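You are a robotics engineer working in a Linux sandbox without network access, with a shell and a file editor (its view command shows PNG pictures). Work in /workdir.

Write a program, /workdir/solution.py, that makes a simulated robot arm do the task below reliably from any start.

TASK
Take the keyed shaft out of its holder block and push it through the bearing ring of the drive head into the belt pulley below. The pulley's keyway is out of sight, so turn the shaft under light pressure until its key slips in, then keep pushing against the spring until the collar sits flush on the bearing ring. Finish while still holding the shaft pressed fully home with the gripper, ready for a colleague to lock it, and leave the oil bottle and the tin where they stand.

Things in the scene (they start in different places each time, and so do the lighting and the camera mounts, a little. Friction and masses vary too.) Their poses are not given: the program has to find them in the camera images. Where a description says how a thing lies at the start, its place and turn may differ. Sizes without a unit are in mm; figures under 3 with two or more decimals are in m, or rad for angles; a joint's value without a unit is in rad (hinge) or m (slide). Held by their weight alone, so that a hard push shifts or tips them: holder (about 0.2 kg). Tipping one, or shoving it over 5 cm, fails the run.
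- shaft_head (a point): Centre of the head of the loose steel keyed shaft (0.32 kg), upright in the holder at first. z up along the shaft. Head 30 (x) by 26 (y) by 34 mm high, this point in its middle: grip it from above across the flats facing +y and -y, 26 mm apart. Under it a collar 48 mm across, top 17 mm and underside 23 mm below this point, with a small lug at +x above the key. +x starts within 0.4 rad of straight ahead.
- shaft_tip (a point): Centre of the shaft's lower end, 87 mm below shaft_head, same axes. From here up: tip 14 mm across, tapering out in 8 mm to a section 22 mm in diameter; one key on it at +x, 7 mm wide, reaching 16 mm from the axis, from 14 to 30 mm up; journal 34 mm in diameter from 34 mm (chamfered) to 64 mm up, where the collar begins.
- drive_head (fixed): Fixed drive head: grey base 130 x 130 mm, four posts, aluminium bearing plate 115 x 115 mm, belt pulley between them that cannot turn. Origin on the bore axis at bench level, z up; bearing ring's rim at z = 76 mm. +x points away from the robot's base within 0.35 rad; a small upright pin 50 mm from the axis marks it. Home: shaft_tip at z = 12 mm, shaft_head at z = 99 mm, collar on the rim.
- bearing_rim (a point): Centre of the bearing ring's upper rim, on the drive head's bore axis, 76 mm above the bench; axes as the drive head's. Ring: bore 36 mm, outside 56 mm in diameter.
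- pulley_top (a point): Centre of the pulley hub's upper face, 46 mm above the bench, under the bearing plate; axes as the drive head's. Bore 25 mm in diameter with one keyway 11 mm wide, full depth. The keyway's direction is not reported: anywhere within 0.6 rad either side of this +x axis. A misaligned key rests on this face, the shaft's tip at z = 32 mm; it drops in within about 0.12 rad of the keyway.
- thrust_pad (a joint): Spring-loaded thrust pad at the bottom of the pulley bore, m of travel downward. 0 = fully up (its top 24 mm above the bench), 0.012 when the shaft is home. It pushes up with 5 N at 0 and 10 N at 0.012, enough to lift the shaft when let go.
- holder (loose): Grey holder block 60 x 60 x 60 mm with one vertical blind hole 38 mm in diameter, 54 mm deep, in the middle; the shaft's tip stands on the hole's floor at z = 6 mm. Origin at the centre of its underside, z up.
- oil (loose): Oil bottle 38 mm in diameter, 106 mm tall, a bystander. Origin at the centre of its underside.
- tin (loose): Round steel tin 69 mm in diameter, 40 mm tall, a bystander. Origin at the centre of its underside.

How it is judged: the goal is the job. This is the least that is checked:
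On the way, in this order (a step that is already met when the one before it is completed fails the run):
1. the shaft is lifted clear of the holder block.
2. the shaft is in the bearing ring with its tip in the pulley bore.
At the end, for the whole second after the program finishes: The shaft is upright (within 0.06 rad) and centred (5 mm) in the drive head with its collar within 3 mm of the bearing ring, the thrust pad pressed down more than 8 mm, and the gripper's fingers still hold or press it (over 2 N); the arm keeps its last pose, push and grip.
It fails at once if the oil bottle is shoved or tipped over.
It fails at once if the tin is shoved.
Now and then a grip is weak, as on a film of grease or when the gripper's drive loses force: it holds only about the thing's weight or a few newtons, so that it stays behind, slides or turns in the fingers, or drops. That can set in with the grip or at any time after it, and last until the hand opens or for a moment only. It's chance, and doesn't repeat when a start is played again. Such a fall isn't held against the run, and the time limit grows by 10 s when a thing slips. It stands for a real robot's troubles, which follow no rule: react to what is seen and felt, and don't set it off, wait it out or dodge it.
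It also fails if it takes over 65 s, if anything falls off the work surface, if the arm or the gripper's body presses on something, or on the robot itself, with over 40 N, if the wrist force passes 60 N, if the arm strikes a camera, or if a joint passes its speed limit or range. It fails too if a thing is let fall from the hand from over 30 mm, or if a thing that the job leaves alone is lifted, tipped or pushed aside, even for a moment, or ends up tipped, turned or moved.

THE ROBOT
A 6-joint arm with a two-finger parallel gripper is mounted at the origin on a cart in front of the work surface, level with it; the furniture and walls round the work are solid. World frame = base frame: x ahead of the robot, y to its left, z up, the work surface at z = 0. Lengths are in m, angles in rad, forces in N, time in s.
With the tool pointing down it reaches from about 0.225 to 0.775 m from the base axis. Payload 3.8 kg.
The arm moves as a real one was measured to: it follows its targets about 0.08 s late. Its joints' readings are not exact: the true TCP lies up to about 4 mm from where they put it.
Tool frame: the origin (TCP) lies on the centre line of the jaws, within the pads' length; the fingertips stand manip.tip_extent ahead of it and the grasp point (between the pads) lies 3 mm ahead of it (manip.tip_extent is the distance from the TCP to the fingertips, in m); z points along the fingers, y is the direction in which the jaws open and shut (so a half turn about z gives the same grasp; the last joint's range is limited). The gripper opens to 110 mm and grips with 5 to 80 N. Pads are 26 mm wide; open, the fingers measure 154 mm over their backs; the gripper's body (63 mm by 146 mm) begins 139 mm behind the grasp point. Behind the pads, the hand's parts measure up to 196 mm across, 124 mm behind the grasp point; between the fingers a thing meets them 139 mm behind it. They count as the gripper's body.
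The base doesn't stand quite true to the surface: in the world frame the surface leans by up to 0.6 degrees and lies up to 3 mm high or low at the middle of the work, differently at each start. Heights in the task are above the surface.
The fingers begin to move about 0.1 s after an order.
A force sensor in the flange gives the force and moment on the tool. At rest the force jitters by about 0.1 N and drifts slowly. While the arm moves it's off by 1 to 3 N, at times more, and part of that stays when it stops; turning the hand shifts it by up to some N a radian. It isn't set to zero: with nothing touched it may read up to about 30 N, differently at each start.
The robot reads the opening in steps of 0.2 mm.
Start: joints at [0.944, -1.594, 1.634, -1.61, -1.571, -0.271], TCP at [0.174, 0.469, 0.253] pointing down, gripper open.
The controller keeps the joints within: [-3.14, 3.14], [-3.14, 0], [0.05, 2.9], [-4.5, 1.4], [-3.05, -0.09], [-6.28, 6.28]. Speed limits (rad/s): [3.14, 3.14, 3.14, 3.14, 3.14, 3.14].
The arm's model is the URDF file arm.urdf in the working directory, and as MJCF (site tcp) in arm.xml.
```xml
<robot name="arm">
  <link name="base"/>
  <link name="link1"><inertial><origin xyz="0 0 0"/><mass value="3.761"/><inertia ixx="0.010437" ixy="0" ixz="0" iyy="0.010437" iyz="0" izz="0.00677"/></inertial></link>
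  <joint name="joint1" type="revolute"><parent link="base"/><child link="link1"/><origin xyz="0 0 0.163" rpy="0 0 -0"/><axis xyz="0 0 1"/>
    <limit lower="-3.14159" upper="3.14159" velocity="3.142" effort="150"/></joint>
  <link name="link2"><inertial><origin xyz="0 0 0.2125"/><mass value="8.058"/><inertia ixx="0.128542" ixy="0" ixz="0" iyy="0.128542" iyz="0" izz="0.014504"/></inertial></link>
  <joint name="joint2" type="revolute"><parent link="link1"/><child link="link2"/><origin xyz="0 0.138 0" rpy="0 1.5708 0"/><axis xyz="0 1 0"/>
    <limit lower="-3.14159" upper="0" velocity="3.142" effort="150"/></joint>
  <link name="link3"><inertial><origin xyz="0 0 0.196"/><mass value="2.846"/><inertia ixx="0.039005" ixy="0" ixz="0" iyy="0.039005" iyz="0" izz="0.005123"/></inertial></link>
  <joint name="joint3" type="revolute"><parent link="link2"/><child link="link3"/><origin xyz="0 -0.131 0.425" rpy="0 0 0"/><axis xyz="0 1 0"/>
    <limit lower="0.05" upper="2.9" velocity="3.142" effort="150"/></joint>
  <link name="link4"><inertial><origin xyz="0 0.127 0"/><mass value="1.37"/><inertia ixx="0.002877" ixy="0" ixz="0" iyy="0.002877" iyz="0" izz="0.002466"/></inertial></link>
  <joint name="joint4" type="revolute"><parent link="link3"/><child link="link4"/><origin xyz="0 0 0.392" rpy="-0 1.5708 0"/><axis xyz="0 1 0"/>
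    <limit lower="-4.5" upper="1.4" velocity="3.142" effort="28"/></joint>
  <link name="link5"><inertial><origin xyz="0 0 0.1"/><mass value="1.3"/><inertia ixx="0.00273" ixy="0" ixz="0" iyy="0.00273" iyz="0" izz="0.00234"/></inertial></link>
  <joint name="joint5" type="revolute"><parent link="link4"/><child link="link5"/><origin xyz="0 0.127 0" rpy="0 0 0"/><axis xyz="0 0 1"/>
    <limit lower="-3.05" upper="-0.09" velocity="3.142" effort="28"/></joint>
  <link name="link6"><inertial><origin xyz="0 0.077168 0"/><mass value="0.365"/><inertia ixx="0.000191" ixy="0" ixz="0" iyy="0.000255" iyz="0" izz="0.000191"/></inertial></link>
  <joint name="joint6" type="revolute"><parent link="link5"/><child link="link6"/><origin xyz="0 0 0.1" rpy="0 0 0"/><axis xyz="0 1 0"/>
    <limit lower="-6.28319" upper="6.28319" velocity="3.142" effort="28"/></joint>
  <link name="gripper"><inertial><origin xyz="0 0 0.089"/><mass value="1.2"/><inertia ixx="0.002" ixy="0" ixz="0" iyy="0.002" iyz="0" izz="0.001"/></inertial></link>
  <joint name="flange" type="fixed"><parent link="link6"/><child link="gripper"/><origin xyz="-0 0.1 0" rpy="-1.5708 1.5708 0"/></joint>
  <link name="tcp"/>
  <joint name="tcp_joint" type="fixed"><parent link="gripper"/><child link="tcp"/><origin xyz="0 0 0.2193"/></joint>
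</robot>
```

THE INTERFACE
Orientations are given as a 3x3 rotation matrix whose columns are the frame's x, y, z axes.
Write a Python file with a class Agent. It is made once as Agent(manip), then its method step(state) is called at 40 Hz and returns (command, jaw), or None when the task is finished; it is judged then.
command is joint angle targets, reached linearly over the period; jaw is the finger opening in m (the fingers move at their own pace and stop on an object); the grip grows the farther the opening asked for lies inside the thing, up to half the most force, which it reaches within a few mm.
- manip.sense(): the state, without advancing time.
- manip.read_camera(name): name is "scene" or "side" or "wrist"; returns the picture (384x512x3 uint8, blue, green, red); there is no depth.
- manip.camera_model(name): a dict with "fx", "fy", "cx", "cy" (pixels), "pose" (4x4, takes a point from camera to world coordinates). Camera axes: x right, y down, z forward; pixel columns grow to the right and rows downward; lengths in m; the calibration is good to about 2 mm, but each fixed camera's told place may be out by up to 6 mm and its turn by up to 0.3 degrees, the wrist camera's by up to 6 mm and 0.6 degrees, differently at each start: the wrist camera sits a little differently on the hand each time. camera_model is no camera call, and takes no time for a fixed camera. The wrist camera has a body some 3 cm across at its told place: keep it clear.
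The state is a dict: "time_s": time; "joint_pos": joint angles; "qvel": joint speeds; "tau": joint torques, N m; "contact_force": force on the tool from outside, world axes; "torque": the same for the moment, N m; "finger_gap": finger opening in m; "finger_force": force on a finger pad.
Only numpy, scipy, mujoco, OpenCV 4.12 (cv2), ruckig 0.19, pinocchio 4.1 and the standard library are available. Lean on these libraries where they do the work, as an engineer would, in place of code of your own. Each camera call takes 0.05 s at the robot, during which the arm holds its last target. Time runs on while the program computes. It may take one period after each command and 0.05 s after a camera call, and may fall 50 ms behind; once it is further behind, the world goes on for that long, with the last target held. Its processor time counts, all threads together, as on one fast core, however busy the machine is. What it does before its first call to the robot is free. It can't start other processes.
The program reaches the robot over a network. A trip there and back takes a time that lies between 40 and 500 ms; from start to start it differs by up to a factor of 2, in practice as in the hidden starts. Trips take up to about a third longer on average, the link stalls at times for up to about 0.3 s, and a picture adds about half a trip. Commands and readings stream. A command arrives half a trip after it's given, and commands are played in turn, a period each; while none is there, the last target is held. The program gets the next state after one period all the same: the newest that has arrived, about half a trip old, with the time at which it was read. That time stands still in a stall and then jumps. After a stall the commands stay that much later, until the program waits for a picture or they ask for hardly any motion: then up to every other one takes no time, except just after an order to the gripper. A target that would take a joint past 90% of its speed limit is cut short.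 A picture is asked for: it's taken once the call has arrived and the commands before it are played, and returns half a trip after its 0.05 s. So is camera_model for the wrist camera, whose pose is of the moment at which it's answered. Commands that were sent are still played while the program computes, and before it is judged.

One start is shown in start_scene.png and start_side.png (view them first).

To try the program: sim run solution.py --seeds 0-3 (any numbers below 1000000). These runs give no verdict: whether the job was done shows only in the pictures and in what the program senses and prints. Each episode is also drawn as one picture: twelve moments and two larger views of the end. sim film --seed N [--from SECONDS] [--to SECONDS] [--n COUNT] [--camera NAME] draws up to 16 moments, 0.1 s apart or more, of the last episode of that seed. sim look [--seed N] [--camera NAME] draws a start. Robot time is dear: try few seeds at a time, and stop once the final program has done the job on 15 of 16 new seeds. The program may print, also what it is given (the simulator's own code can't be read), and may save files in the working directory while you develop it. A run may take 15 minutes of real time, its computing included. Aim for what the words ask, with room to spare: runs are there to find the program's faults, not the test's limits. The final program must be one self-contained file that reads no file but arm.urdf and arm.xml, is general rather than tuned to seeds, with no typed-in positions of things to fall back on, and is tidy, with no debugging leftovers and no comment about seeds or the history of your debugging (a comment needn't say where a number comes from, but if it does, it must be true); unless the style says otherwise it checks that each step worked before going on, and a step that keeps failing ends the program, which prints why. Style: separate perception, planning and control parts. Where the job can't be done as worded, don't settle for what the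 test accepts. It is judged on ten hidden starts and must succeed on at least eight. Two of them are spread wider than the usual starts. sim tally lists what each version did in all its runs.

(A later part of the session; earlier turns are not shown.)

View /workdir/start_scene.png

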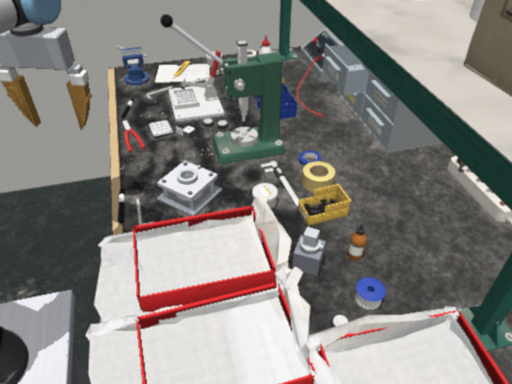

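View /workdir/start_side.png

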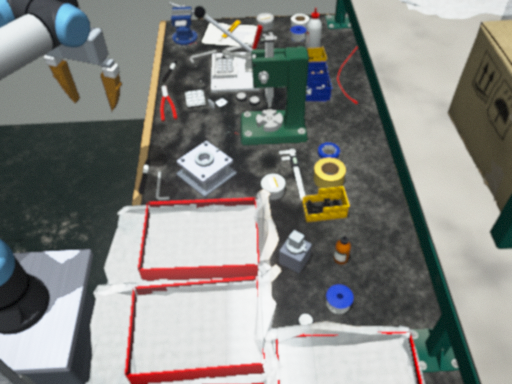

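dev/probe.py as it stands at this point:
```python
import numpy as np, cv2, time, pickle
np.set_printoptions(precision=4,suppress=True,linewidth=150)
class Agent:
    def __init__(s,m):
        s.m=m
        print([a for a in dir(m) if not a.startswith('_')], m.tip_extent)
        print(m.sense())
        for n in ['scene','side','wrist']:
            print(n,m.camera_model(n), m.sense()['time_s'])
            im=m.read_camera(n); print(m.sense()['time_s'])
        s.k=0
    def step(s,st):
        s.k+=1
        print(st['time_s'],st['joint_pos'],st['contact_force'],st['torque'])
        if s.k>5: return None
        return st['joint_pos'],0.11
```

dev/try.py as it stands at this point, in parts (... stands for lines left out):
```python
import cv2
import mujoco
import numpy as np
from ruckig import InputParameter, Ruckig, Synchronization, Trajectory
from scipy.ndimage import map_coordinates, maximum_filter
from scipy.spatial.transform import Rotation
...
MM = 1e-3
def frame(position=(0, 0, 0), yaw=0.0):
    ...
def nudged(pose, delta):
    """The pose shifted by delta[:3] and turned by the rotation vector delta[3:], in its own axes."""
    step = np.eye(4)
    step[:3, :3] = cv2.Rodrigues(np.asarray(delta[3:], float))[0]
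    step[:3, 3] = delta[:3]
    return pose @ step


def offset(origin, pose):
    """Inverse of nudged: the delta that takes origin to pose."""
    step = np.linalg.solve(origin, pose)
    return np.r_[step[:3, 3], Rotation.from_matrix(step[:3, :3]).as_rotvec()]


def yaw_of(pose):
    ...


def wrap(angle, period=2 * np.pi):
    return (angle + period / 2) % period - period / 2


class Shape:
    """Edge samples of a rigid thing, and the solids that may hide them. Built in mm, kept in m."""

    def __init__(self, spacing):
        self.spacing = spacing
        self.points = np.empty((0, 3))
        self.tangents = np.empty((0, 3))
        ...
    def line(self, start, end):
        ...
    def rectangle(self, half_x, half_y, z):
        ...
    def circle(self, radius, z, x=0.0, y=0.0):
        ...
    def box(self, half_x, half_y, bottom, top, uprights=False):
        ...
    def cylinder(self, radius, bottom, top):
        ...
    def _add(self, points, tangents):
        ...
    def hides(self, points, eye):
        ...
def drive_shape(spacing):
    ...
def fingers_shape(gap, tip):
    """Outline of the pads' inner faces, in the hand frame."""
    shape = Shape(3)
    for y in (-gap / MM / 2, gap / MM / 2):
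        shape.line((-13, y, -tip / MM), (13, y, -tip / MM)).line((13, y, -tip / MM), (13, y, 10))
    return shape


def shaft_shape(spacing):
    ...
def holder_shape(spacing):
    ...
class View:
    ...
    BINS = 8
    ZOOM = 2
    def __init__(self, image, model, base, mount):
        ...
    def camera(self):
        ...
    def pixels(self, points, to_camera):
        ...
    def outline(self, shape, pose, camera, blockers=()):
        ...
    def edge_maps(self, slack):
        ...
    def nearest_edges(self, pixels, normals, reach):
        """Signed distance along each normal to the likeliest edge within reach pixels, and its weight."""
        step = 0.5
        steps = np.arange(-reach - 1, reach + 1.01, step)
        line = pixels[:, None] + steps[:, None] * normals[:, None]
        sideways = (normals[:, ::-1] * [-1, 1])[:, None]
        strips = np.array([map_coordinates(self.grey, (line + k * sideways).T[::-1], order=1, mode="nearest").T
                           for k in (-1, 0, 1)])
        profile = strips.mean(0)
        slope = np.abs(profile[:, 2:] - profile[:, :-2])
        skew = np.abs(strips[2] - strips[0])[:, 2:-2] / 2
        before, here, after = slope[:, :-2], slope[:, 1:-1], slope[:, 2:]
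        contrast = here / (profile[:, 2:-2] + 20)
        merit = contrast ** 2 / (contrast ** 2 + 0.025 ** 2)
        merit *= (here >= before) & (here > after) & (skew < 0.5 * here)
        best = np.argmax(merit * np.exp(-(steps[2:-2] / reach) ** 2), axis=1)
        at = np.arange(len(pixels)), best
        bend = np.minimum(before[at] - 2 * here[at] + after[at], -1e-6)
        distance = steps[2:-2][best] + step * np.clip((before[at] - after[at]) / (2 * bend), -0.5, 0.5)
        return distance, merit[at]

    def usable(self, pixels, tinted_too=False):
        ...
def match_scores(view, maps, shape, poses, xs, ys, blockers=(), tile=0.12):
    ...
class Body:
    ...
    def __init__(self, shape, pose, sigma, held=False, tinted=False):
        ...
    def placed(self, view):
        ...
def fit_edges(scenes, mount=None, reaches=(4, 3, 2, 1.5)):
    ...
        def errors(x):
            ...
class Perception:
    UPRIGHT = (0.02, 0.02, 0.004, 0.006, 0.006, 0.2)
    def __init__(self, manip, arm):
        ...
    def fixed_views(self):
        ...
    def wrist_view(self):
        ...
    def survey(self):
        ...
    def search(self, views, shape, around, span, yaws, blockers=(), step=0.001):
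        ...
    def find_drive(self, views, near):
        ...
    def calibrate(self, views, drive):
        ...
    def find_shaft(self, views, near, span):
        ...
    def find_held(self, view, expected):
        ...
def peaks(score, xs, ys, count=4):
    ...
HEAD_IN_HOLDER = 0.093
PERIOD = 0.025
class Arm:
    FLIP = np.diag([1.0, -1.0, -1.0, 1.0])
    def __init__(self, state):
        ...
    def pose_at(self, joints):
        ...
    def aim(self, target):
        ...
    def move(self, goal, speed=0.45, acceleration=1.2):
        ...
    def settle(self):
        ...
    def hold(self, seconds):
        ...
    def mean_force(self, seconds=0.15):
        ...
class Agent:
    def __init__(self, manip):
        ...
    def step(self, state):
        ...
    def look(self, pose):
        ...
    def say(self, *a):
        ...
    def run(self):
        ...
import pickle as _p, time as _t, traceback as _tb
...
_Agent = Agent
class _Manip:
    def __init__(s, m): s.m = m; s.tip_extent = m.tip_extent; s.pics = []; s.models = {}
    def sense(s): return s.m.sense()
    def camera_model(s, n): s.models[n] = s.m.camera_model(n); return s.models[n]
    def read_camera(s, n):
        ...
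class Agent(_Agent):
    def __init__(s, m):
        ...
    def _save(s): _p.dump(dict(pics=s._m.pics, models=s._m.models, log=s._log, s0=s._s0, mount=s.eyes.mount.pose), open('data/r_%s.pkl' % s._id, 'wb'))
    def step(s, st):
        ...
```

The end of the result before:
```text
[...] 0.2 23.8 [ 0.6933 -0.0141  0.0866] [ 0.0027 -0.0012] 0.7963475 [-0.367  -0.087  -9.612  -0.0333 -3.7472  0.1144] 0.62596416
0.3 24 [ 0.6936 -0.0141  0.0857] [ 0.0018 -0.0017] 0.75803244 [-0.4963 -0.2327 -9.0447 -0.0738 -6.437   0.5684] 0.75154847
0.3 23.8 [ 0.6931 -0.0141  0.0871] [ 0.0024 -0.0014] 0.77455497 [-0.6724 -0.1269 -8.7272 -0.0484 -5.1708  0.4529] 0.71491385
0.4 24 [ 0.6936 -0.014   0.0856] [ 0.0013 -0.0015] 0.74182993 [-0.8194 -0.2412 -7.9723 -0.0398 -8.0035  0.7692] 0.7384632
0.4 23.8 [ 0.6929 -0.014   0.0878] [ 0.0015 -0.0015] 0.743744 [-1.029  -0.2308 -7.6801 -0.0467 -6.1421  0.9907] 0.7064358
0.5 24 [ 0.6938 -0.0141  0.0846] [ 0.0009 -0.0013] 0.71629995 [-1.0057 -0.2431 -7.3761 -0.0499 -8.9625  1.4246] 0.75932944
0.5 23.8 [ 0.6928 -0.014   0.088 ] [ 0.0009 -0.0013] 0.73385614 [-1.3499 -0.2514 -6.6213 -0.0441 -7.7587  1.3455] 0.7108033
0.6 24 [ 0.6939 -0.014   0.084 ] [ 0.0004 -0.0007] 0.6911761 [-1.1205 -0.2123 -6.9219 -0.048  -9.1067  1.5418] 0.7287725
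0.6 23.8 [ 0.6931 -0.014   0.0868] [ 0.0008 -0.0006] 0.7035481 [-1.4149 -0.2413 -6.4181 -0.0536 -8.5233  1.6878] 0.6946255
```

```bash
cd /workdir; cat > solution.py <<'E'
"""Fit the keyed shaft into the drive head.

Perception  matches edge models of the parts to the pictures and calibrates the wrist camera on the way.
Planning    turns the poses found into poses for the hand.
Control     follows those poses, and feels its way wherever the hand or the shaft touches something.
Agent       runs the steps in order, checks each one and recovers from slips.

Poses are 4x4 matrices. The hand frame is the tool frame turned half round its x axis, so that its z is up
when the fingers point down, like that of the parts. Lengths are in m unless marked MM.
"""
import cv2
import mujoco
import numpy as np
from ruckig import InputParameter, Ruckig, Synchronization, Trajectory
from scipy.ndimage import map_coordinates, maximum_filter
from scipy.spatial.transform import Rotation

cv2.setNumThreads(1)

MM = 1e-3
PERIOD = 0.025

SHAFT_WEIGHT = 3.1
HEAD_WIDTH = 26 * MM
HEAD_TO_COLLAR = 17 * MM
HEAD_TO_TIP = 87 * MM
HEAD_IN_HOLDER = 93 * MM

# Height of the shaft's tip above the drive head's origin when ...
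TIP_AT_RIM = 76 * MM      # ... it is level with the bearing ring
TIP_KEY_RESTS = 32 * MM   # ... the key rests on the pulley
TIP_HOME = 12 * MM        # ... the collar sits on the ring
KEYWAY_RANGE = 0.6


class Setback(Exception):
    """A step did not work; the job is taken up again from wherever the shaft now is."""


class GiveUp(Exception):
    """The job cannot go on."""


# ---------------------------------------------------------------------------------------------- geometry

def frame(position=(0, 0, 0), yaw=0.0):
    """An upright pose."""
    c, s = np.cos(yaw), np.sin(yaw)
    pose = np.eye(4)
    pose[:2, :2] = [[c, -s], [s, c]]
    pose[:3, 3] = position
    return pose


def raised(pose, height):
    """The pose moved along its own z axis."""
    return pose @ frame((0, 0, height))


def nudged(pose, delta):
    """The pose shifted by delta[:3] and turned by the rotation vector delta[3:], in its own axes."""
    step = frame(delta[:3])
    step[:3, :3] = cv2.Rodrigues(np.asarray(delta[3:], float))[0]
    return pose @ step


def offset(origin, pose):
    """Inverse of nudged: the delta that takes origin to pose."""
    step = np.linalg.solve(origin, pose)
    return np.r_[step[:3, 3], Rotation.from_matrix(step[:3, :3]).as_rotvec()]


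def yaw_of(pose):
    return np.arctan2(pose[1, 0], pose[0, 0])


def wrap(angle, period=2 * np.pi):
    return (angle + period / 2) % period - period / 2


def standing_like(reference, position, yaw):
    """A pose that leans as the reference does, as all things on the same bench do."""
    pose = reference @ frame(yaw=yaw - yaw_of(reference))
    pose[:3, 3] = position
    return pose


# -------------------------------------------------------------------------------------------- perception

class Shape:
    """Edge samples of a rigid thing, and the solids that may hide them. Built in mm, kept in m."""

    def __init__(self, spacing):
        self.spacing = spacing
        self.points = np.empty((0, 3))
        self.tangents = np.empty((0, 3))
        self.solids = []

    def line(self, start, end):
        start, end = np.array(start, float), np.array(end, float)
        length = np.linalg.norm(end - start)
        count = max(2, round(length / self.spacing))
        along = np.linspace(2.0, length - 2.0, count)[:, None] / length
        return self._add(start + along * (end - start), np.tile((end - start) / length, (count, 1)))

    def rectangle(self, half_x, half_y, z):
        corners = [(half_x, half_y, z), (-half_x, half_y, z), (-half_x, -half_y, z), (half_x, -half_y, z)]
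        for k in range(4):
            self.line(corners[k - 1], corners[k])
        return self

    def circle(self, radius, z, x=0.0, y=0.0):
        angles = np.linspace(0, 2 * np.pi, max(8, round(2 * np.pi * radius / self.spacing)), endpoint=False)
        c, s = np.cos(angles), np.sin(angles)
        return self._add(np.c_[x + radius * c, y + radius * s, 0 * c + z], np.c_[-s, c, 0 * c])

    def box(self, half_x, half_y, bottom, top, uprights=False):
        self.solids.append((np.array([half_x, half_y]) * MM, bottom * MM, top * MM))
        if uprights:
            for x in (-half_x, half_x):
                for y in (-half_y, half_y):
                    self.line((x, y, bottom), (x, y, top))
        return self.rectangle(half_x, half_y, top)

    def cylinder(self, radius, bottom, top):
        self.solids.append((radius * MM, bottom * MM, top * MM))
        return self.circle(radius, top)

    def _add(self, points, tangents):
        self.points = np.vstack([self.points, points * MM])
        self.tangents = np.vstack([self.tangents, tangents])
        return self

    def hides(self, points, eye):
        """Which of the points this shape hides from the eye; both are in the shape's frame."""
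        skin = 0.05 * MM
        rays = eye - points + 1e-12
        hidden = np.zeros(len(points), bool)
        for size, bottom, top in self.solids:
            ends = (np.array([[bottom + skin], [top - skin]]) - points[:, 2]) / rays[:, 2]
            enter, leave = np.maximum(ends.min(0), 0), ends.max(0)
            if np.ndim(size):
                ends = (np.array([skin - size, size - skin])[:, None] - points[:, :2]) / rays[:, :2]
                hidden |= np.maximum(enter, ends.min(0).max(1)) < np.minimum(leave, ends.max(0).min(1))
            else:
                flat = rays[:, :2]
                nearest = np.clip(-(points[:, :2] * flat).sum(1) / (flat ** 2).sum(1), enter, leave)
                gap = np.linalg.norm(points[:, :2] + nearest[:, None] * flat, axis=1)
                hidden |= (enter < leave) & (gap < size - skin)
        return hidden


def drive_shape(spacing):
    """Bearing plate, ring and four bolt heads; the plate's height and the bolts were measured in pictures."""
    shape = Shape(spacing).box(57.5, 57.5, 56, 64).cylinder(28, 64, 76).circle(18, 76)
    for x in (-45, 45):
        for y in (-45, 45):
            shape.circle(6.3, 66, x, y)
    return shape


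def shaft_shape(spacing):
    """Head and collar about the head's centre, a little undersize because their edges are rounded."""
    shape = Shape(spacing).box(14.55, 12.55, -17, 16.55, uprights=True)
    return shape.rectangle(15, 13, -17).cylinder(23.8, -23, -17)


def holder_shape(spacing):
    return Shape(spacing).box(30, 30, 0, 60, uprights=True).rectangle(30, 30, 0)


def fingers_shape(gap, tip_extent):
    """Outline of the pads' inner faces, in the hand frame."""
    shape, z = Shape(3), -tip_extent / MM
    for y in (-gap / MM / 2, gap / MM / 2):
        shape.line((-13, y, z), (13, y, z)).line((13, y, z), (13, y, 10))
    return shape


class View:
    """One picture. The camera is at base @ mount; for the wrist camera, base is the pose of the hand."""
    BINS = 8
    ZOOM = 2

    def __init__(self, image, model, base, mount):
        self.base, self.mount = base, mount
        self.focal = np.array([model["fx"], model["fy"]])
        self.centre = np.array([model["cx"], model["cy"]])
        colour = cv2.GaussianBlur(image.astype(np.float32), (0, 0), 0.6)
        self.grey = colour.mean(2)
        tinted = np.ptp(colour, axis=2) > 12 + 0.3 * colour.max(2)
        self.tinted = cv2.dilate(tinted.astype(np.uint8), np.ones((3, 3), np.uint8))
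        self._maps = {}

    @property
    def camera(self):
        return self.base @ self.mount

    def pixels(self, points, to_camera):
        local = points @ to_camera[:3, :3].T + to_camera[:3, 3]
        return local[:, :2] / local[:, 2:] * self.focal + self.centre

    def usable(self, pixels, tinted_too=False):
        """Which pixels are in the picture and not on something coloured: the parts are grey, the fingers not."""
        u, v = np.round(pixels).astype(int).T
        height, width = self.grey.shape
        inside = (u > 4) & (u < width - 5) & (v > 4) & (v < height - 5)
        return inside if tinted_too else inside & (self.tinted[v % height, u % width] == 0)

    def outline(self, shape, pose, camera, blockers=()):
        """Visible edge samples: their points in the shape's frame, their pixels and normals in the picture."""
        seen = np.ones(len(shape.points), bool)
        for other, other_pose in [(shape, pose), *blockers]:
            relative = np.linalg.solve(other_pose, pose)
            eye = np.linalg.solve(other_pose, camera[:, 3])[:3]
            seen &= ~other.hides(shape.points @ relative[:3, :3].T + relative[:3, 3], eye)
        points = shape.points[seen]
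        to_camera = np.linalg.solve(camera, pose)
        pixels = self.pixels(points, to_camera)
        along = self.pixels(points + MM * shape.tangents[seen], to_camera) - pixels
        length = np.linalg.norm(along, axis=1)
        keep = length > 0.3 * length.max(initial=0)
        return points[keep], pixels[keep], along[keep, ::-1] * [-1, 1] / length[keep, None]

    def edge_maps(self, slack):
        """For each edge direction, how far the picture stands out as an edge within slack pixels."""
        if slack not in self._maps:
            level = np.log(cv2.resize(self.grey, None, fx=self.ZOOM, fy=self.ZOOM) + 20)
            gx, gy = (cv2.Sobel(level, cv2.CV_32F, dx, 1 - dx, scale=self.ZOOM / 8) for dx in (1, 0))
            size, angle = cv2.cartToPolar(gx, gy)
            strength = size ** 2 / (size ** 2 + 0.03 ** 2)
            strength[cv2.resize(self.tinted, None, fx=self.ZOOM, fy=self.ZOOM) > 0] = 0
            window = np.ones((2 * round(slack * self.ZOOM) + 1,) * 2, np.uint8)
            directions = np.arange(self.BINS, dtype=np.float32) * np.pi / self.BINS
            maps = np.array([cv2.dilate(strength * np.maximum(np.cos(2 * (angle - direction)), 0) ** 2, window)
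                             for direction in directions])
            self._maps[slack] = maps - 0.7 * cv2.blur(maps.mean(0), (15, 15))
        return self._maps[slack]

    def match(self, shape, poses, xs, ys, blockers=(), slack=0.5):
        """Edge score of the shape in each of the poses, shifted to each point of a grid: array [pose, x, y]."""
        maps, camera = self.edge_maps(slack), self.camera
        _, height, width = maps.shape
        to_camera = np.linalg.inv(camera)
        z = poses[0][2, 3] + shape.points[:, 2].mean()
        scores = np.zeros((len(poses), len(xs), len(ys)), np.float32)

        def tiles(values):
            """Within a tile the outline keeps its form well enough to be projected once and then shifted."""
            return np.array_split(np.arange(len(values)), 1 + int(np.ptp(values) / 0.12))

        for ix in tiles(xs):
            for iy in tiles(ys):
                grid = np.stack(np.meshgrid(xs[ix], ys[iy], [z], indexing="ij"), -1).reshape(-1, 3)
                anchors = self.pixels(grid, to_camera)
                inside = self.usable(anchors, tinted_too=True)
                if not inside.any():
                    continue
                middle = grid.mean(0)
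                shifts = np.round(self.ZOOM * (anchors - self.pixels(middle[None], to_camera))).astype(np.int32)
                shifts = shifts[:, 1] * width + shifts[:, 0]
                place = frame((*middle[:2], 0))
                others = [(other, place @ pose) for other, pose in blockers]
                for k, pose in enumerate(poses):
                    _, pixels, normals = self.outline(shape, place @ pose, camera, others)
                    u, v = np.round(self.ZOOM * (pixels + 0.5) - 0.5).astype(np.int32).T
                    bins = np.round(np.arctan2(normals[:, 1], normals[:, 0]) / np.pi * self.BINS).astype(np.int32)
                    index = (bins % self.BINS * height + v) * width + u
                    score = maps.take(index[:, None] + shifts, mode="clip").mean(0) * inside
                    scores[k, ix[0]:ix[-1] + 1, iy[0]:iy[-1] + 1] = score.reshape(len(ix), len(iy))
        return scores

    def nearest_edges(self, pixels, normals, reach):
        """Signed distance along each normal to the likeliest edge within reach pixels, and its weight."""
        step = 0.5
        steps = np.arange(-reach - 1, reach + 1.01, step)
        line = pixels[:, None] + steps[:, None] * normals[:, None]
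        sideways = (normals[:, ::-1] * [-1, 1])[:, None]
        strips = np.array([map_coordinates(self.grey, (line + k * sideways).T[::-1], order=1, mode="nearest").T
                           for k in (-1, 0, 1)])
        profile = strips.mean(0)
        slope = np.abs(profile[:, 2:] - profile[:, :-2])
        skew = np.abs(strips[2] - strips[0])[:, 2:-2] / 2
        before, here, after = slope[:, :-2], slope[:, 1:-1], slope[:, 2:]
        contrast = here / (profile[:, 2:-2] + 20)
        merit = contrast ** 2 / (contrast ** 2 + 0.025 ** 2)
        merit *= (here >= before) & (here > after) & (skew < 0.5 * here)
        best = np.argmax(merit * np.exp(-(steps[2:-2] / reach) ** 2), axis=1)
        at = np.arange(len(pixels)), best
        bend = np.minimum(before[at] - 2 * here[at] + after[at], -1e-6)
        return steps[2:-2][best] + step * np.clip((before[at] - after[at]) / (2 * bend), -0.5, 0.5), merit[at]


class Body:
    """A pose estimate with a Gaussian prior. The pose is in the hand frame if held, else in the world."""

    def __init__(self, shape, pose, sigma, held=False, tinted=False):
        self.shape, self.pose, self.prior, self.sigma = shape, pose, pose, np.array(sigma)
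        self.held, self.tinted = held, tinted
        self.support = 0.0

    def placed(self, view):
        return view.base @ self.pose if self.held else self.pose


def match_edges(views, bodies, mount, reach):
    """Pair each visible edge sample with the picture edge next to it, given as a distance along its normal."""
    matches = []
    for view in views:
        camera = view.base @ mount.pose if mount else view.camera
        for body in bodies:
            blockers = [(other.shape, other.placed(view)) for other in bodies if other is not body]
            points, pixels, normals = view.outline(body.shape, body.placed(view), camera, blockers)
            use = view.usable(pixels, body.tinted)
            if use.any():
                distance, weight = view.nearest_edges(pixels[use], normals[use], reach)
                target = (pixels[use] * normals[use]).sum(1) + distance
                matches.append((view, body, points[use], normals[use], target, weight))
    return matches


def fit_edges(views, bodies, mount=None, reaches=(4, 3, 2, 1.5)):
    """Robust fit of the bodies' poses, and of the camera's mount if one is given, to the edges in the views.

    Also sets each body's support: the share of its visible outline that lies on an edge.
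    """
    free = bodies + ([mount] if mount else [])

    def poses_at(x):
        return {body: nudged(body.prior, body.sigma * d) for body, d in zip(free, x.reshape(-1, 6))}

    def errors(x):
        poses, found = poses_at(x), []
        for view, body, points, normals, target, _ in matches:
            camera = poses[mount] if mount else view.mount
            to_camera = np.linalg.solve(camera if body.held else view.base @ camera, poses[body])
            found.append((view.pixels(points, to_camera) * normals).sum(1) - target)
        return found

    x = np.concatenate([offset(body.prior, body.pose) / body.sigma for body in free])
    for reach in reaches:
        matches = match_edges(views, bodies, mount, reach)
        if not matches:
            break
        error = np.concatenate(errors(x))
        weight = np.concatenate([match[-1] for match in matches])
        jacobian = np.array([np.concatenate(errors(x + d)) - error for d in 1e-3 * np.eye(len(x))]).T / 1e-3
        change = np.zeros_like(x)
        for _ in range(6):
            weighted = jacobian.T * weight / (1 + ((error + jacobian @ change) / (0.5 * reach)) ** 2) ** 2
            change = -np.linalg.solve(weighted @ jacobian + np.eye(len(x)), weighted @ error + x)
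        x += change
        for body, pose in poses_at(x).items():
            body.pose = pose
    remaining = errors(x)
    for body in bodies:
        hits = [match[-1] * (np.abs(e) < 0.8) for match, e in zip(matches, remaining) if match[1] is body]
        body.support = np.concatenate(hits).mean() if hits else 0.0


def best_places(score, xs, ys, count=3):
    """The highest separate peaks of a score grid, best first."""
    score = cv2.GaussianBlur(score.astype(np.float32), (0, 0), 1.2)
    peaks = np.argwhere((score == maximum_filter(score, 15)) & (score > 0))
    return [np.array([xs[i], ys[j]]) for i, j in sorted(peaks, key=lambda at: -score[tuple(at)])[:count]]


def best_pose(views, shape, poses, centre, span, step, blockers=()):
    """The best match among the poses, each tried all over a square about the centre."""
    grid = np.arange(-span, span + step / 2, step)
    xs, ys = centre[0] + grid, centre[1] + grid
    score = sum(view.match(shape, poses, xs, ys, blockers) for view in views)
    k, i, j = np.unravel_index(score.argmax(), score.shape)
    return frame((xs[i], ys[j], 0)) @ poses[k]


class Perception:
    """Finds the parts roughly in the fixed cameras, then exactly in the wrist camera."""
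    MIN_SUPPORT = 0.45

    def __init__(self, manip, hand_pose_at):
        self.manip, self.hand_pose_at = manip, hand_pose_at
        self.lens = manip.camera_model("wrist")
        told = np.linalg.solve(hand_pose_at(manip.sense()["joint_pos"]), self.lens["pose"])
        self.mount = Body(None, told, [3 * MM] * 3 + [0.006] * 3)

    def fixed_views(self):
        models = {name: self.manip.camera_model(name) for name in ("scene", "side")}
        return [View(self.manip.read_camera(name), model, np.eye(4), model["pose"]) for name, model in models.items()]

    def wrist_view(self):
        image = self.manip.read_camera("wrist")
        return View(image, self.lens, self.hand_pose_at(self.manip.sense()["joint_pos"]), self.mount.pose)

    def survey(self):
        """Likely places, best first, of the drive head and of the shaft in its holder, within the arm's reach."""
        xs, ys = np.arange(0.2, 0.8, 4 * MM), np.arange(-0.5, 0.7, 4 * MM)
        radius = np.hypot(*np.meshgrid(xs, ys, indexing="ij"))
        reachable = (radius > 0.225) & (radius < 0.8)
        drive, shaft, holder = drive_shape(10), shaft_shape(6), holder_shape(10)
        standing = frame((0, 0, HEAD_IN_HOLDER))
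        quarter_turn = [frame(yaw=yaw) for yaw in np.arange(0, np.pi / 2, 0.11)]
        ahead = [standing @ frame(yaw=yaw) for yaw in np.linspace(-0.45, 0.45, 5)]
        drive_score = shaft_score = 0
        for view in self.fixed_views():
            plate = view.match(drive, quarter_turn, xs, ys, slack=0).max(0)
            head = view.match(shaft, ahead, xs, ys, slack=0).max(0)
            block = view.match(holder, quarter_turn, xs, ys, [(shaft, standing)], slack=0).max(0)
            drive_score += maximum_filter(plate, 5)
            shaft_score += maximum_filter(head + maximum_filter(block, 2), 5)
        return best_places(drive_score * reachable, xs, ys), best_places(shaft_score * reachable, xs, ys)

    def drive_head(self, views, near, gap):
        """The drive head's pose, or None. The views differ by turns of the hand, which calibrates the camera."""
        bearing = np.arctan2(near[1], near[0])
        turns = [frame(yaw=bearing + turn) for turn in np.arange(-np.pi / 4, np.pi / 4, 0.03)]
        rough = [best_pose([view], drive_shape(8), turns, near, 30 * MM, 1.5 * MM) for view in views]
        start = frame(np.median([pose[:3, 3] for pose in rough], 0), np.median([yaw_of(pose) for pose in rough]))
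        drive = Body(drive_shape(4), start, (0.02, 0.02, 4 * MM, 0.006, 0.006, 0.2))
        fingers = Body(fingers_shape(gap, self.manip.tip_extent), np.eye(4), [1e-4] * 6, held=True, tinted=True)
        fit_edges(views, [drive], self.mount, (14, 11, 8, 6, 4, 3))
        fit_edges(views, [drive, fingers], self.mount, (4, 3, 2, 1.5))
        if drive.support < self.MIN_SUPPORT:
            self.mount.pose = self.mount.prior
            return None
        return drive.pose

    def shaft_in_holder(self, views, near, span, bench):
        """The pose of the shaft standing in its holder, or None; bench is the pose of something on the bench."""
        yaws = np.arange(-0.7, 0.71, 0.05)
        floor = bench[2, 3] / 2
        head, block = shaft_shape(4), holder_shape(5)
        standing = frame((0, 0, floor + HEAD_IN_HOLDER))
        heads = [standing @ frame(yaw=yaw) for yaw in yaws]
        blocks = [frame((0, 0, floor), yaw) for yaw in np.arange(0, np.pi / 2, 0.05)]
        xs, ys = (centre + np.arange(-span, span, MM) for centre in near)
        head_score = sum(view.match(head, heads, xs, ys) for view in views).max(0)
        block_score = sum(view.match(block, blocks, xs, ys, [(head, standing)]) for view in views).max(0)
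        i, j = np.unravel_index((head_score + maximum_filter(block_score, 5)).argmax(), head_score.shape)
        rough_head = best_pose(views, head, heads, (xs[i], ys[j]), MM, MM)
        rough_block = best_pose(views, block, blocks, (xs[i], ys[j]), 3 * MM, MM, [(head, standing)])
        shaft, holder = (Body(shape, standing_like(bench, pose[:3, 3], yaw_of(pose)),
                              (0.01, 0.01, 4 * MM, 0.002, 0.002, 0.2))
                         for shape, pose in ((shaft_shape(2.5), rough_head), (holder_shape(4), rough_block)))
        fit_edges(views, [shaft, holder])
        if holder.support > self.MIN_SUPPORT:
            # The larger block tells the height better than the head does.
            shaft.prior = shaft.prior.copy()
            shaft.prior[2, 3], shaft.sigma[2] = holder.pose[2, 3] + HEAD_IN_HOLDER, 0.2 * MM
            fit_edges(views, [shaft, holder], reaches=(2, 1.5))
        return shaft.pose if (shaft.support + holder.support) / 2 > self.MIN_SUPPORT else None

    def shaft_in_drive(self, views, drive):
        """The pose of the shaft standing loose in the drive head, or None."""
        tips = np.arange(TIP_HOME + 10 * MM, TIP_KEY_RESTS + 3 * MM, 2 * MM)
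        poses = [frame((*-drive[:2, 3], 0)) @ drive @ frame((0, 0, tip + HEAD_TO_TIP), yaw)
                 for tip in tips for yaw in np.arange(-1.0, 1.01, 0.05)]
        rough = best_pose(views, shaft_shape(4), poses, drive[:2, 3], 2 * MM, MM)
        shaft = Body(shaft_shape(2.5), rough, (MM, MM, 2 * MM, 0.01, 0.01, 0.1))
        fit_edges(views, [shaft])
        return shaft.pose if shaft.support > self.MIN_SUPPORT else None

    def shaft_in_hand(self, view, grip):
        """The shaft's pose in the hand, or None; it was gripped at grip and may have slid down since."""
        def fitted(slide, freedom):
            shaft = Body(shaft_shape(2.5), raised(grip, -slide), (MM, 0.3 * MM, freedom, 0.001, 0.002, 0.003), True)
            fit_edges([view], [shaft], reaches=(3, 2, 1.5))
            return shaft

        firm = fitted(0, 0.1 * MM)
        slid = max((fitted(slide, MM) for slide in np.arange(0, 30, 3) * MM), key=lambda shaft: shaft.support)
        moved = abs(slid.pose[2, 3] - grip[2, 3]) > 3 * MM and slid.support > firm.support + 0.1
        shaft = slid if moved else firm
        return shaft.pose if shaft.support > 0.35 else None


# ---------------------------------------------------------------------------------------------- planning

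class Planner:
    """Hand poses for each step.

    The hand works with its x axis along the shaft's, which keeps the wrist camera on the robot's side, away
    from the things at the back of the bench. It crosses the bench at one height, above the trays and the bottle.
    """
    TRAVEL_HEIGHT = 0.22
    SWEEP_START = -(KEYWAY_RANGE - 0.05)

    def __init__(self, tip_extent):
        self.fingertips_on_collar = tip_extent - HEAD_TO_COLLAR

    def over(self, pose):
        """The pose, moved along its z axis to the travel height."""
        return raised(pose, max(self.TRAVEL_HEIGHT - pose[2, 3], 0))

    def calibration_poses(self, place):
        """Three looks at the drive head, each at another turn of the hand; the last is a close one."""
        bearing = np.arctan2(place[1], place[0])
        return [frame((*place, self.TRAVEL_HEIGHT), bearing - 2.6), frame((*place, self.TRAVEL_HEIGHT), bearing - 1.3),
                frame((*place, 0.15), bearing)]

    def first_look(self, place):
        """A look at a shaft whose place is known only roughly, from the robot's side."""
        return frame((place[0] - 0.03, place[1], 0.19))

    def close_look(self, shaft):
        return raised(shaft, 52 * MM)

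    def grasp(self, shaft):
        """Across the head's flats, as deep as the collar allows."""
        return raised(shaft, self.fingertips_on_collar)

    def insertion(self, drive, grip, tip, turn, shift=(0, 0)):
        """Puts the shaft, held at grip, on the bore's axis with its tip at the given height and its key at turn."""
        return drive @ frame((*shift, tip + HEAD_TO_TIP), turn) @ np.linalg.inv(grip)


# ----------------------------------------------------------------------------------------------- control

class Arm:
    """Cartesian motion of the hand and the gripper. Motions are generators that yield once per period."""
    FLIP = np.diag([1.0, -1.0, -1.0, 1.0])
    MOTION_FORCE_LIMIT = 25.0

    def __init__(self, state):
        self.model = mujoco.MjModel.from_xml_path("arm.xml")
        self.data = mujoco.MjData(self.model)
        self.state, self.fresh = state, True
        self.joints = np.array(state["joint_pos"])
        self.target = self.pose_at(self.joints)
        self.jaw = state["finger_gap"]

    def update(self, state):
        self.fresh = state["time_s"] > self.state["time_s"]
        self.state = state

    @property
    def pose(self):
        return self.pose_at(self.state["joint_pos"])

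    @property
    def gap(self):
        return self.state["finger_gap"]

    @property
    def wrench(self):
        """Force and moment in the hand's axes, which the sensor's offset turns with."""
        return (np.array([self.state["contact_force"], self.state["torque"]]) @ self.pose[:3, :3]).ravel()

    def pose_at(self, joints):
        self.data.qpos[:] = joints
        mujoco.mj_kinematics(self.model, self.data)
        pose = frame(self.data.site_xpos[0])
        pose[:3, :3] = self.data.site_xmat[0].reshape(3, 3)
        return pose @ self.FLIP

    def aim(self, target):
        """Set the joint targets for a hand pose close to the last one."""
        joints, jacobian = self.joints.copy(), np.zeros((6, 6))
        for _ in range(12):
            pose = self.pose_at(joints)
            turn = Rotation.from_matrix(target[:3, :3] @ pose[:3, :3].T).as_rotvec()
            error = np.r_[target[:3, 3] - pose[:3, 3], turn]
            if np.abs(error).max() < 1e-6:
                break
            mujoco.mj_comPos(self.model, self.data)
            mujoco.mj_jacSite(self.model, self.data, jacobian[:3], jacobian[3:], 0)
            joints += np.linalg.solve(jacobian, error)
        low, high = self.model.jnt_range.T
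        if np.abs(error).max() > 1e-4 or np.any((joints < low) | (joints > high)):
            raise GiveUp(f"the hand cannot reach {np.round(target[:3, 3], 3)}")
        self.joints, self.target = joints, target

    def move(self, goal, speed=0.4, acceleration=1.2):
        """A jerk-limited straight move through free space; it backs off if it runs into something."""
        start, end = (np.r_[pose[:3, 3], Rotation.from_matrix(pose[:3, :3]).as_euler("ZYX")]
                      for pose in (self.target, goal))
        request, path = InputParameter(6), Trajectory(6)
        request.current_position, request.target_position = start, np.r_[end[:3], start[3:] + wrap(end - start)[3:]]
        request.max_velocity = [speed] * 3 + [1.8, 1.0, 1.0]
        request.max_acceleration = [acceleration] * 3 + [5.0, 3.0, 3.0]
        request.max_jerk = [8 * limit for limit in request.max_acceleration]
        request.synchronization = Synchronization.Phase
        Ruckig(6).calculate(request, path)
        load = self.wrench[:3]
        for time in np.arange(PERIOD, path.duration + PERIOD, PERIOD):
            if np.linalg.norm(self.wrench[:3]) > 0 and np.linalg.norm(self.wrench[:3] - load) > self.MOTION_FORCE_LIMIT:
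                raise GiveUp("the hand ran into something")
            at = path.at_time(min(time, path.duration))[0]
            pose = frame(at[:3])
            pose[:3, :3] = Rotation.from_euler("ZYX", at[3:]).as_matrix()
            self.aim(pose)
            yield

    def wait_until(self, condition, timeout):
        for _ in range(round(timeout / PERIOD)):
            yield
            if condition():
                return True
        return False

    def settle(self):
        """Wait until the readings show the arm at rest at its target."""
        yield from self.wait_until(lambda: np.abs(self.state["joint_pos"] - self.joints).max() < 1.5e-3
                                   and np.abs(self.state["qvel"]).max() < 0.008, 1.0)

    def mean_wrench(self):
        readings = []
        for _ in range(5):
            yield
            readings.append(self.wrench)
        return np.mean(readings, 0)

    def open(self, gap):
        self.jaw = gap
        yield from self.wait_until(lambda: self.gap > gap - 2 * MM, 1.5)

    def close(self):
        self.jaw = 0.0
        yield from self.wait_until(lambda: self.state["finger_force"] > 30, 1.0)
        yield from self.wait_until(lambda: False, 0.1)

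    @property
    def holding(self):
        return abs(self.gap - HEAD_WIDTH) < 5 * MM

    @property
    def gripping_firmly(self):
        return self.holding and self.state["finger_force"] > 20


class Probe:
    """Force-guided motion along an upright axis.

    pose_for(height, turn, shift) gives the hand's pose. The arm yields by about 1 mm per 9 N, so never
    letting the target lead the measured height by more than MAX_LEAD bounds the force whatever the delay.
    """
    MAX_LEAD = 3.2 * MM
    ADMITTANCE = 0.22 * MM   # speed per N
    LEVER = 0.29             # from the force sensor to where the shaft touches

    def __init__(self, arm, pose_for, height, turn, zero, yields_sideways):
        self.arm, self.pose_for, self.zero, self.yields_sideways = arm, pose_for, zero, yields_sideways
        self.height, self.turn, self.shift = height, turn, np.zeros(2)
        self.start_turn = turn

    @property
    def push(self):
        return self.arm.wrench[2] - self.zero[2]

    @property
    def measured_height(self):
        return self.height + offset(self.arm.target, self.arm.pose)[2]

    def advance(self, sink, spin=0.0):
        """One period of sinking and turning at the given speeds; nothing moves on stale readings."""
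        if self.arm.fresh:
            lowest = min(self.height, self.measured_height - self.MAX_LEAD)
            self.height = max(self.height - sink * PERIOD, lowest)
            self.turn += spin * PERIOD
            if self.yields_sideways:
                # The moments tell the side force far more steadily than the force readings do.
                moment = (self.arm.wrench - self.zero)[3:5]
                side = frame(yaw=self.turn)[:2, :2] @ [-moment[1], moment[0]] / self.LEVER
                side *= max(0.0, 1 - 0.7 / (np.linalg.norm(side) + 1e-9))
                self.shift = np.clip(self.shift + self.ADMITTANCE * side * PERIOD, -5 * MM, 5 * MM)
            self.arm.aim(self.pose_for(self.height, self.turn, self.shift))
        yield

    def press(self, force, spin=0.0):
        """One period of pressing down with the given force."""
        yield from self.advance(self.ADMITTANCE * (force - self.push), spin)

    def sink_until(self, force, expected, lowest, check=lambda: None):
        """Sink until pushed back with the force, slowly near the expected height; False if lowest came first."""
        while self.push < force:
            if self.measured_height < lowest:
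                return False
            check()
            yield from self.advance(np.clip(2.0 * (self.height - expected), 4 * MM, 16 * MM))
        return True


# -------------------------------------------------------------------------------------------------- task

class Agent:
    ATTEMPTS = 5
    SEARCH_FORCE = 6.0
    SEAT_FORCE = 19.0

    def __init__(self, manip):
        self.arm = Arm(manip.sense())
        self.eyes = Perception(manip, self.arm.pose_at)
        self.plan = Planner(manip.tip_extent)
        self.drive = None       # pose of the drive head
        self.grip = None        # pose of the shaft in the hand
        self.free_wrench = None  # sensor reading with the shaft hanging free in the hand
        self.script = self.run()

    def step(self, state):
        self.arm.update(state)
        try:
            next(self.script)
        except StopIteration:
            return None
        except GiveUp as reason:
            self.report(f"giving up: {reason}")
            return None
        return self.arm.joints, self.arm.jaw

    def report(self, message):
        print(f"{self.arm.state['time_s']:5.1f} s  {message}")

    def run(self):
        drive_places, self.holder_places = self.eyes.survey()
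        yield from self.find_drive_head(drive_places)
        self.in_drive = False
        for _ in range(self.ATTEMPTS):
            try:
                if self.in_drive:
                    yield from self.grasp((yield from self.find_shaft_in_drive()))
                else:
                    yield from self.grasp((yield from self.find_shaft_in_holder()))
                    yield from self.lift()
                    yield from self.carry()
                yield from self.insert()
                return
            except Setback as reason:
                self.report(f"setback: {reason}")
                yield from self.let_go()
        raise GiveUp(f"no success in {self.ATTEMPTS} attempts")

    def look_from(self, pose):
        yield from self.arm.move(pose)
        yield from self.arm.settle()
        return self.eyes.wrist_view()

    def travel_to(self, pose):
        """Rise to the travel height if the pose is not close by, and look from there."""
        if np.linalg.norm(offset(self.arm.target, pose)[:2]) > 0.05:
            yield from self.arm.move(self.plan.over(self.arm.target))
        return (yield from self.look_from(pose))

    def find_drive_head(self, places):
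        for place in places:
            views = []
            for pose in self.plan.calibration_poses(place):
                views.append((yield from self.travel_to(pose)))
            self.drive = self.eyes.drive_head(views, place, self.arm.gap)
            if self.drive is not None:
                self.report(f"drive head at {np.round(self.drive[:3, 3], 4)}")
                return
        raise GiveUp("the drive head was not found")

    def find_shaft_in_holder(self):
        self.arm.jaw = 70 * MM
        for place in self.holder_places:
            views = [(yield from self.travel_to(self.plan.first_look(place)))]
            shaft = self.eyes.shaft_in_holder(views, place, 25 * MM, self.drive)
            if shaft is not None:
                views.append((yield from self.look_from(self.plan.close_look(shaft))))
                shaft = self.eyes.shaft_in_holder(views, shaft[:2, 3], 6 * MM, self.drive)
            if shaft is not None:
                self.holder_places = [shaft[:2, 3]]
                self.report(f"shaft in its holder at {np.round(shaft[:3, 3], 4)}")
                return shaft
        raise GiveUp("the shaft was not found in its holder")

    def find_shaft_in_drive(self):
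        self.arm.jaw = 70 * MM
        resting = standing_like(self.drive, raised(self.drive, TIP_KEY_RESTS + HEAD_TO_TIP)[:3, 3],
                                yaw_of(self.arm.target))
        view = yield from self.travel_to(self.plan.close_look(resting))
        shaft = self.eyes.shaft_in_drive([view], self.drive)
        if shaft is None:
            raise GiveUp("the shaft was not found in the drive head")
        self.report(f"shaft in the drive head at {np.round(shaft[:3, 3], 4)}")
        return standing_like(self.drive, shaft[:3, 3], yaw_of(shaft))

    def grasp(self, shaft):
        """Feel for the collar with the fingertips, then close on the head just above it."""
        arm, grasp = self.arm, self.plan.grasp(shaft)
        arm.jaw = HEAD_WIDTH + 12 * MM
        yield from arm.move(raised(grasp, 24 * MM if self.in_drive else 8 * MM), 0.1, 0.5)
        yield from arm.settle()
        zero = yield from arm.mean_wrench()
        probe = Probe(arm, lambda height, *_: raised(grasp, height), offset(grasp, arm.target)[2], 0, zero, False)
        if not (yield from probe.sink_until(3.0, 0, -8 * MM)):
            raise Setback("the fingertips did not meet the collar")
        if probe.measured_height > 12 * MM:
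            raise Setback("the fingertips landed on the shaft's head")
        yield from arm.move(raised(grasp, probe.measured_height + 0.9 * MM))
        yield from arm.settle()
        yield from arm.close()
        if not arm.gripping_firmly:
            raise Setback(f"poor grip: gap {arm.gap / MM:.1f} mm, force {arm.state['finger_force']:.1f} N")
        self.grip = frame((0, 0, -self.plan.fingertips_on_collar))
        self.free_wrench = zero - [0, 0, SHAFT_WEIGHT, 0, 0, 0]
        self.report(f"gripped, collar felt {probe.measured_height / MM:+.1f} mm from where it was seen")

    def seen_grip(self):
        """Measure the shaft's pose in the hand anew; returns how far it has slid down, or None if it is gone."""
        yield from self.arm.settle()
        grip = self.eyes.shaft_in_hand(self.eyes.wrist_view(), self.grip) if self.arm.holding else None
        if grip is None:
            return None
        self.grip = grip
        return -self.plan.fingertips_on_collar - grip[2, 3]

    def lift(self):
        """Lift the shaft, checking the grip while its tip is still in the hole, where it can be put back."""
        arm, start = self.arm, self.arm.target
        yield from arm.move(raised(start, 25 * MM), 0.1, 0.4)
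        slide = yield from self.seen_grip()
        if slide is None or slide > 3 * MM or not arm.gripping_firmly:
            if arm.holding:
                probe = Probe(arm, lambda height, *_: raised(start, height), 25 * MM, 0, arm.wrench, False)
                yield from probe.sink_until(3.0, 0, -2 * MM)
            raise Setback("the grip did not hold when lifting")
        yield from arm.move(self.plan.over(start), 0.25, 0.5)
        if not arm.holding:
            raise Setback("the shaft slipped out over the holder")

    def carry(self):
        arm = self.arm
        hover = self.plan.over(self.plan.insertion(self.drive, self.grip, TIP_AT_RIM, self.plan.SWEEP_START))
        yield from arm.move(hover, 0.4, 0.8)
        slide = yield from self.seen_grip()
        if slide is None:
            raise GiveUp("the shaft fell on the way")
        self.report(f"over the ring, grip {offset(np.eye(4), self.grip) * 1e3}")
        self.in_drive = True
        yield from arm.move(self.plan.insertion(self.drive, self.grip, TIP_AT_RIM - 7 * MM, self.plan.SWEEP_START),
                            0.12, 0.4)
        yield from arm.settle()
        self.free_wrench = yield from arm.mean_wrench()

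    def check_held(self):
        if not self.arm.holding:
            raise Setback("the shaft slipped out of the fingers")

    def insert(self):
        arm = self.arm
        here = offset(self.drive, arm.target @ self.grip)
        probe = Probe(arm, lambda *pose: self.plan.insertion(self.drive, self.grip, *pose),
                      here[2] - HEAD_TO_TIP, here[5], self.free_wrench, True)
        probe.shift = here[:2]
        key_in = TIP_KEY_RESTS - 4 * MM
        if (yield from probe.sink_until(self.SEARCH_FORCE, TIP_KEY_RESTS, key_in, self.check_held)):
            self.report(f"contact with the tip at {probe.measured_height / MM:.1f} mm, shift {probe.shift * 1e3}")
            if probe.measured_height > TIP_KEY_RESTS + 3 * MM:
                raise Setback("blocked")
            yield from self.find_keyway(probe)
        yield from self.press_home(probe)

    def find_keyway(self, probe):
        """Turn the shaft under light pressure; the turning slows to a stop as the pulley's support gives way."""
        rest = probe.measured_height
        for end in (KEYWAY_RANGE + 0.1, -KEYWAY_RANGE - 0.25, KEYWAY_RANGE + 0.25):
            direction = np.sign(end - probe.turn)
            for _ in range(round(10 / PERIOD)):
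                self.check_held()
                if probe.measured_height < rest - 1.2 * MM:
                    for _ in range(8):
                        yield from probe.advance(4 * MM, direction * 0.15)
                    self.report(f"key in at {probe.turn:+.2f} rad, shift {probe.shift * 1e3}")
                    return
                if direction * (probe.turn - end) > 0:
                    break
                support = np.clip((probe.push - 1.0) / 3.0, 0, 1)
                yield from probe.press(self.SEARCH_FORCE + 6 * (1 - support), direction * 0.3 * support)
        raise Setback("the keyway was not found")

    def press_home(self, probe):
        if not (yield from probe.sink_until(self.SEAT_FORCE - 3, TIP_HOME, TIP_HOME - 6 * MM, self.check_held)):
            raise Setback("the collar did not meet the ring")
        for _ in range(round(0.6 / PERIOD)):
            yield from probe.press(self.SEAT_FORCE)
        slide = yield from self.seen_grip()
        self.report(f"home: tip at {probe.measured_height / MM:.1f} mm, pressing with {probe.push:.1f} N, "
                    f"slide {slide} shift {probe.shift * 1e3}")

    def let_go(self):
        yield from self.arm.open(HEAD_WIDTH + 14 * MM)
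        yield from self.arm.move(raised(self.arm.target, 45 * MM), 0.15, 0.6)
E
sed -i 's/self.base, self.mount = base, mount$/self.base, self.mount = base, mount/' solution.py
cat >> dev/wrap.py <<'E'
_fe = fit_edges
def fit_edges(views, bodies, mount=None, reaches=(4, 3, 2, 1.5)):
    _fe(views, bodies, mount, reaches)
    if not (bodies[0].held and bodies[0].sigma[2] > 5e-4): _sup.append([round(float(b.support), 2) for b in bodies])
_sup = []
_rep = _Agent.report
def _report(s, m): _rep(s, m + ' ' + str(_sup)); _sup.clear()
_Agent.report = _report
E
cat > dev/go.sh <<'E'
cd /workdir; cat solution.py dev/wrap.py > dev/try.py; sim run dev/try.py --seeds $1
E
bash dev/go.sh 2-5
```

```text
seed 2: ran (27.64 s, 2.11 s of it while the program computed)
  peaks (forces smoothed over 0.04 s; joint_speed as a share of its limit): {'wrist_N': 19.16, 'joint_speed': 0.57}
  printed:
    id 0489.378
      6.2 s  drive head at [ 0.4592  0.4033 -0.0019] [[0.86], [0.85, 0.79]]
     10.3 s  shaft in its holder at [0.6855 0.0505 0.0896] [[0.84, 0.9], [0.79, 0.9], [0.84, 0.94], [0.77, 0.94]]
     13.8 s  gripped, collar felt -1.2 mm from where it was seen []
     17.6 s  over the ring, grip [-0.5271  0.156  -5.0075  0.0106 -0.914  -0.2979] [[0.67], [0.68]]
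     26.1 s  home: tip at 12.6 mm, pressing with 18.6 N, slide 1.5047723841443185e-05 shift [-0.7758 -0.0564] [[0.68]]
seed 3: ran (28.41 s, 2.24 s of it while the program computed)
  peaks (forces smoothed over 0.04 s; joint_speed as a share of its limit): {'wrist_N': 16.25, 'joint_speed': 0.57}
  printed:
    id 0489.378
      6.2 s  drive head at [ 0.505   0.4315 -0.0046] [[0.85], [0.84, 0.81]]
     10.3 s  shaft in its holder at [ 0.7005 -0.0157  0.0897] [[0.58, 0.84], [0.57, 0.84], [0.6, 0.86], [0.57, 0.86]]
     13.9 s  gripped, collar felt -1.6 mm from where it was seen []
     17.8 s  over the ring, grip [ 0.0703 -0.0409 -5.0041 -0.0078 -0.2851  0.0315] [[0.5], [0.45]]
     26.8 s  home: tip at 12.4 mm, pressing with 18.2 N, slide 8.776144132648794e-06 shift [-0.3724  0.672 ] [[0.35]]
seed 4: ran (58.73 s, 3.27 s of it while the program computed)
  peaks (forces smoothed over 0.04 s; joint_speed as a share of its limit): {'wrist_N': 5.61, 'joint_speed': 0.57}
  printed:
    id 0489.378
      6.4 s  drive head at [ 0.4572  0.4985 -0.0001] [[0.86], [0.86, 0.68]]
     10.3 s  shaft in its holder at [0.6695 0.0924 0.0936] [[0.71, 0.5], [0.65, 0.51], [0.7, 0.49], [0.61, 0.49]]
     13.7 s  gripped, collar felt -0.8 mm from where it was seen []
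     17.1 s  setback: the grip did not hold when lifting [[0.64]]
     20.2 s  shaft in its holder at [0.6691 0.092  0.0934] [[0.68, 0.54], [0.61, 0.54], [0.69, 0.53], [0.6, 0.53]]
     23.5 s  gripped, collar felt -0.6 mm from where it was seen []
     26.8 s  setback: the grip did not hold when lifting [[0.57]]
     29.8 s  shaft in its holder at [0.6687 0.0916 0.0933] [[0.66, 0.55], [0.64, 0.55], [0.68, 0.53], [0.63, 0.53]]
     33.1 s  gripped, collar felt -0.5 mm from where it was seen []
     36.6 s  setback: the grip did not hold when lifting [[0.57]]
     39.9 s  shaft in its holder at [0.6682 0.0912 0.0934] [[0.68, 0.56], [0.6, 0.56], [0.66, 0.53], [0.61, 0.53]]
     43.2 s  gripped, collar felt -0.3 mm from where it was seen []
     46.5 s  setback: the grip did not hold when lifting [[0.57]]
     49.5 s  shaft in its holder at [0.6679 0.0909 0.0932] [[0.77, 0.56], [0.64, 0.56], [0.7, 0.53], [0.62, 0.52]]
     52.8 s  gripped, collar felt -0.2 mm from where it was seen []
     56.1 s  setback: the grip did not hold when lifting [[0.57]]
     57.2 s  giving up: no success in 5 attempts []
seed 5: ran (60.22 s, 3.38 s of it while the program computed)
  peaks (forces smoothed over 0.04 s; joint_speed as a share of its limit): {'wrist_N': 5.94, 'joint_speed': 0.57}
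  printed:
    id 0489.378
      6.3 s  drive head at [ 0.4589  0.4612 -0.0018] [[0.87], [0.87, 0.78]]
      9.8 s  shaft in its holder at [0.5382 0.3163 0.0919] [[0.85, 0.82], [0.66, 0.82], [0.72, 0.84], [0.62, 0.85]]
     13.4 s  gripped, collar felt -2.0 mm from where it was seen []
     16.8 s  setback: the grip did not hold when lifting [[0.54]]
     20.1 s  shaft in its holder at [0.5384 0.3154 0.0916] [[0.85, 0.78], [0.73, 0.79], [0.74, 0.82], [0.68, 0.82]]
     23.7 s  gripped, collar felt -1.8 mm from where it was seen []
     27.0 s  setback: the grip did not hold when lifting [[0.69]]
     30.2 s  shaft in its holder at [0.5385 0.3145 0.0916] [[0.85, 0.79], [0.73, 0.79], [0.73, 0.83], [0.66, 0.83]]
     33.7 s  gripped, collar felt -1.8 mm from where it was seen []
     37.1 s  setback: the grip did not hold when lifting [[0.65]]
     40.6 s  shaft in its holder at [0.5385 0.3137 0.0915] [[0.85, 0.73], [0.67, 0.73], [0.75, 0.82], [0.64, 0.82]]
     44.2 s  gripped, collar felt -1.7 mm from where it was seen []
     47.4 s  setback: the grip did not hold when lifting [[0.58]]
     50.7 s  shaft in its holder at [0.5386 0.3129 0.0915] [[0.85, 0.72], [0.71, 0.72], [0.73, 0.79], [0.66, 0.79]]
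     54.4 s  gripped, collar felt -1.5 mm from where it was seen []
     57.8 s  setback: the grip did not hold when lifting [[0.58]]
     58.8 s  giving up: no success in 5 attempts []
seed 2 drawn, picture: /workdir/pics/film_7_2.png
seed 3 drawn, picture: /workdir/pics/film_7_3.png
seed 4 drawn, picture: /workdir/pics/film_7_4.png
seed 5 drawn, picture: /workdir/pics/film_7_5.png
4 run
```

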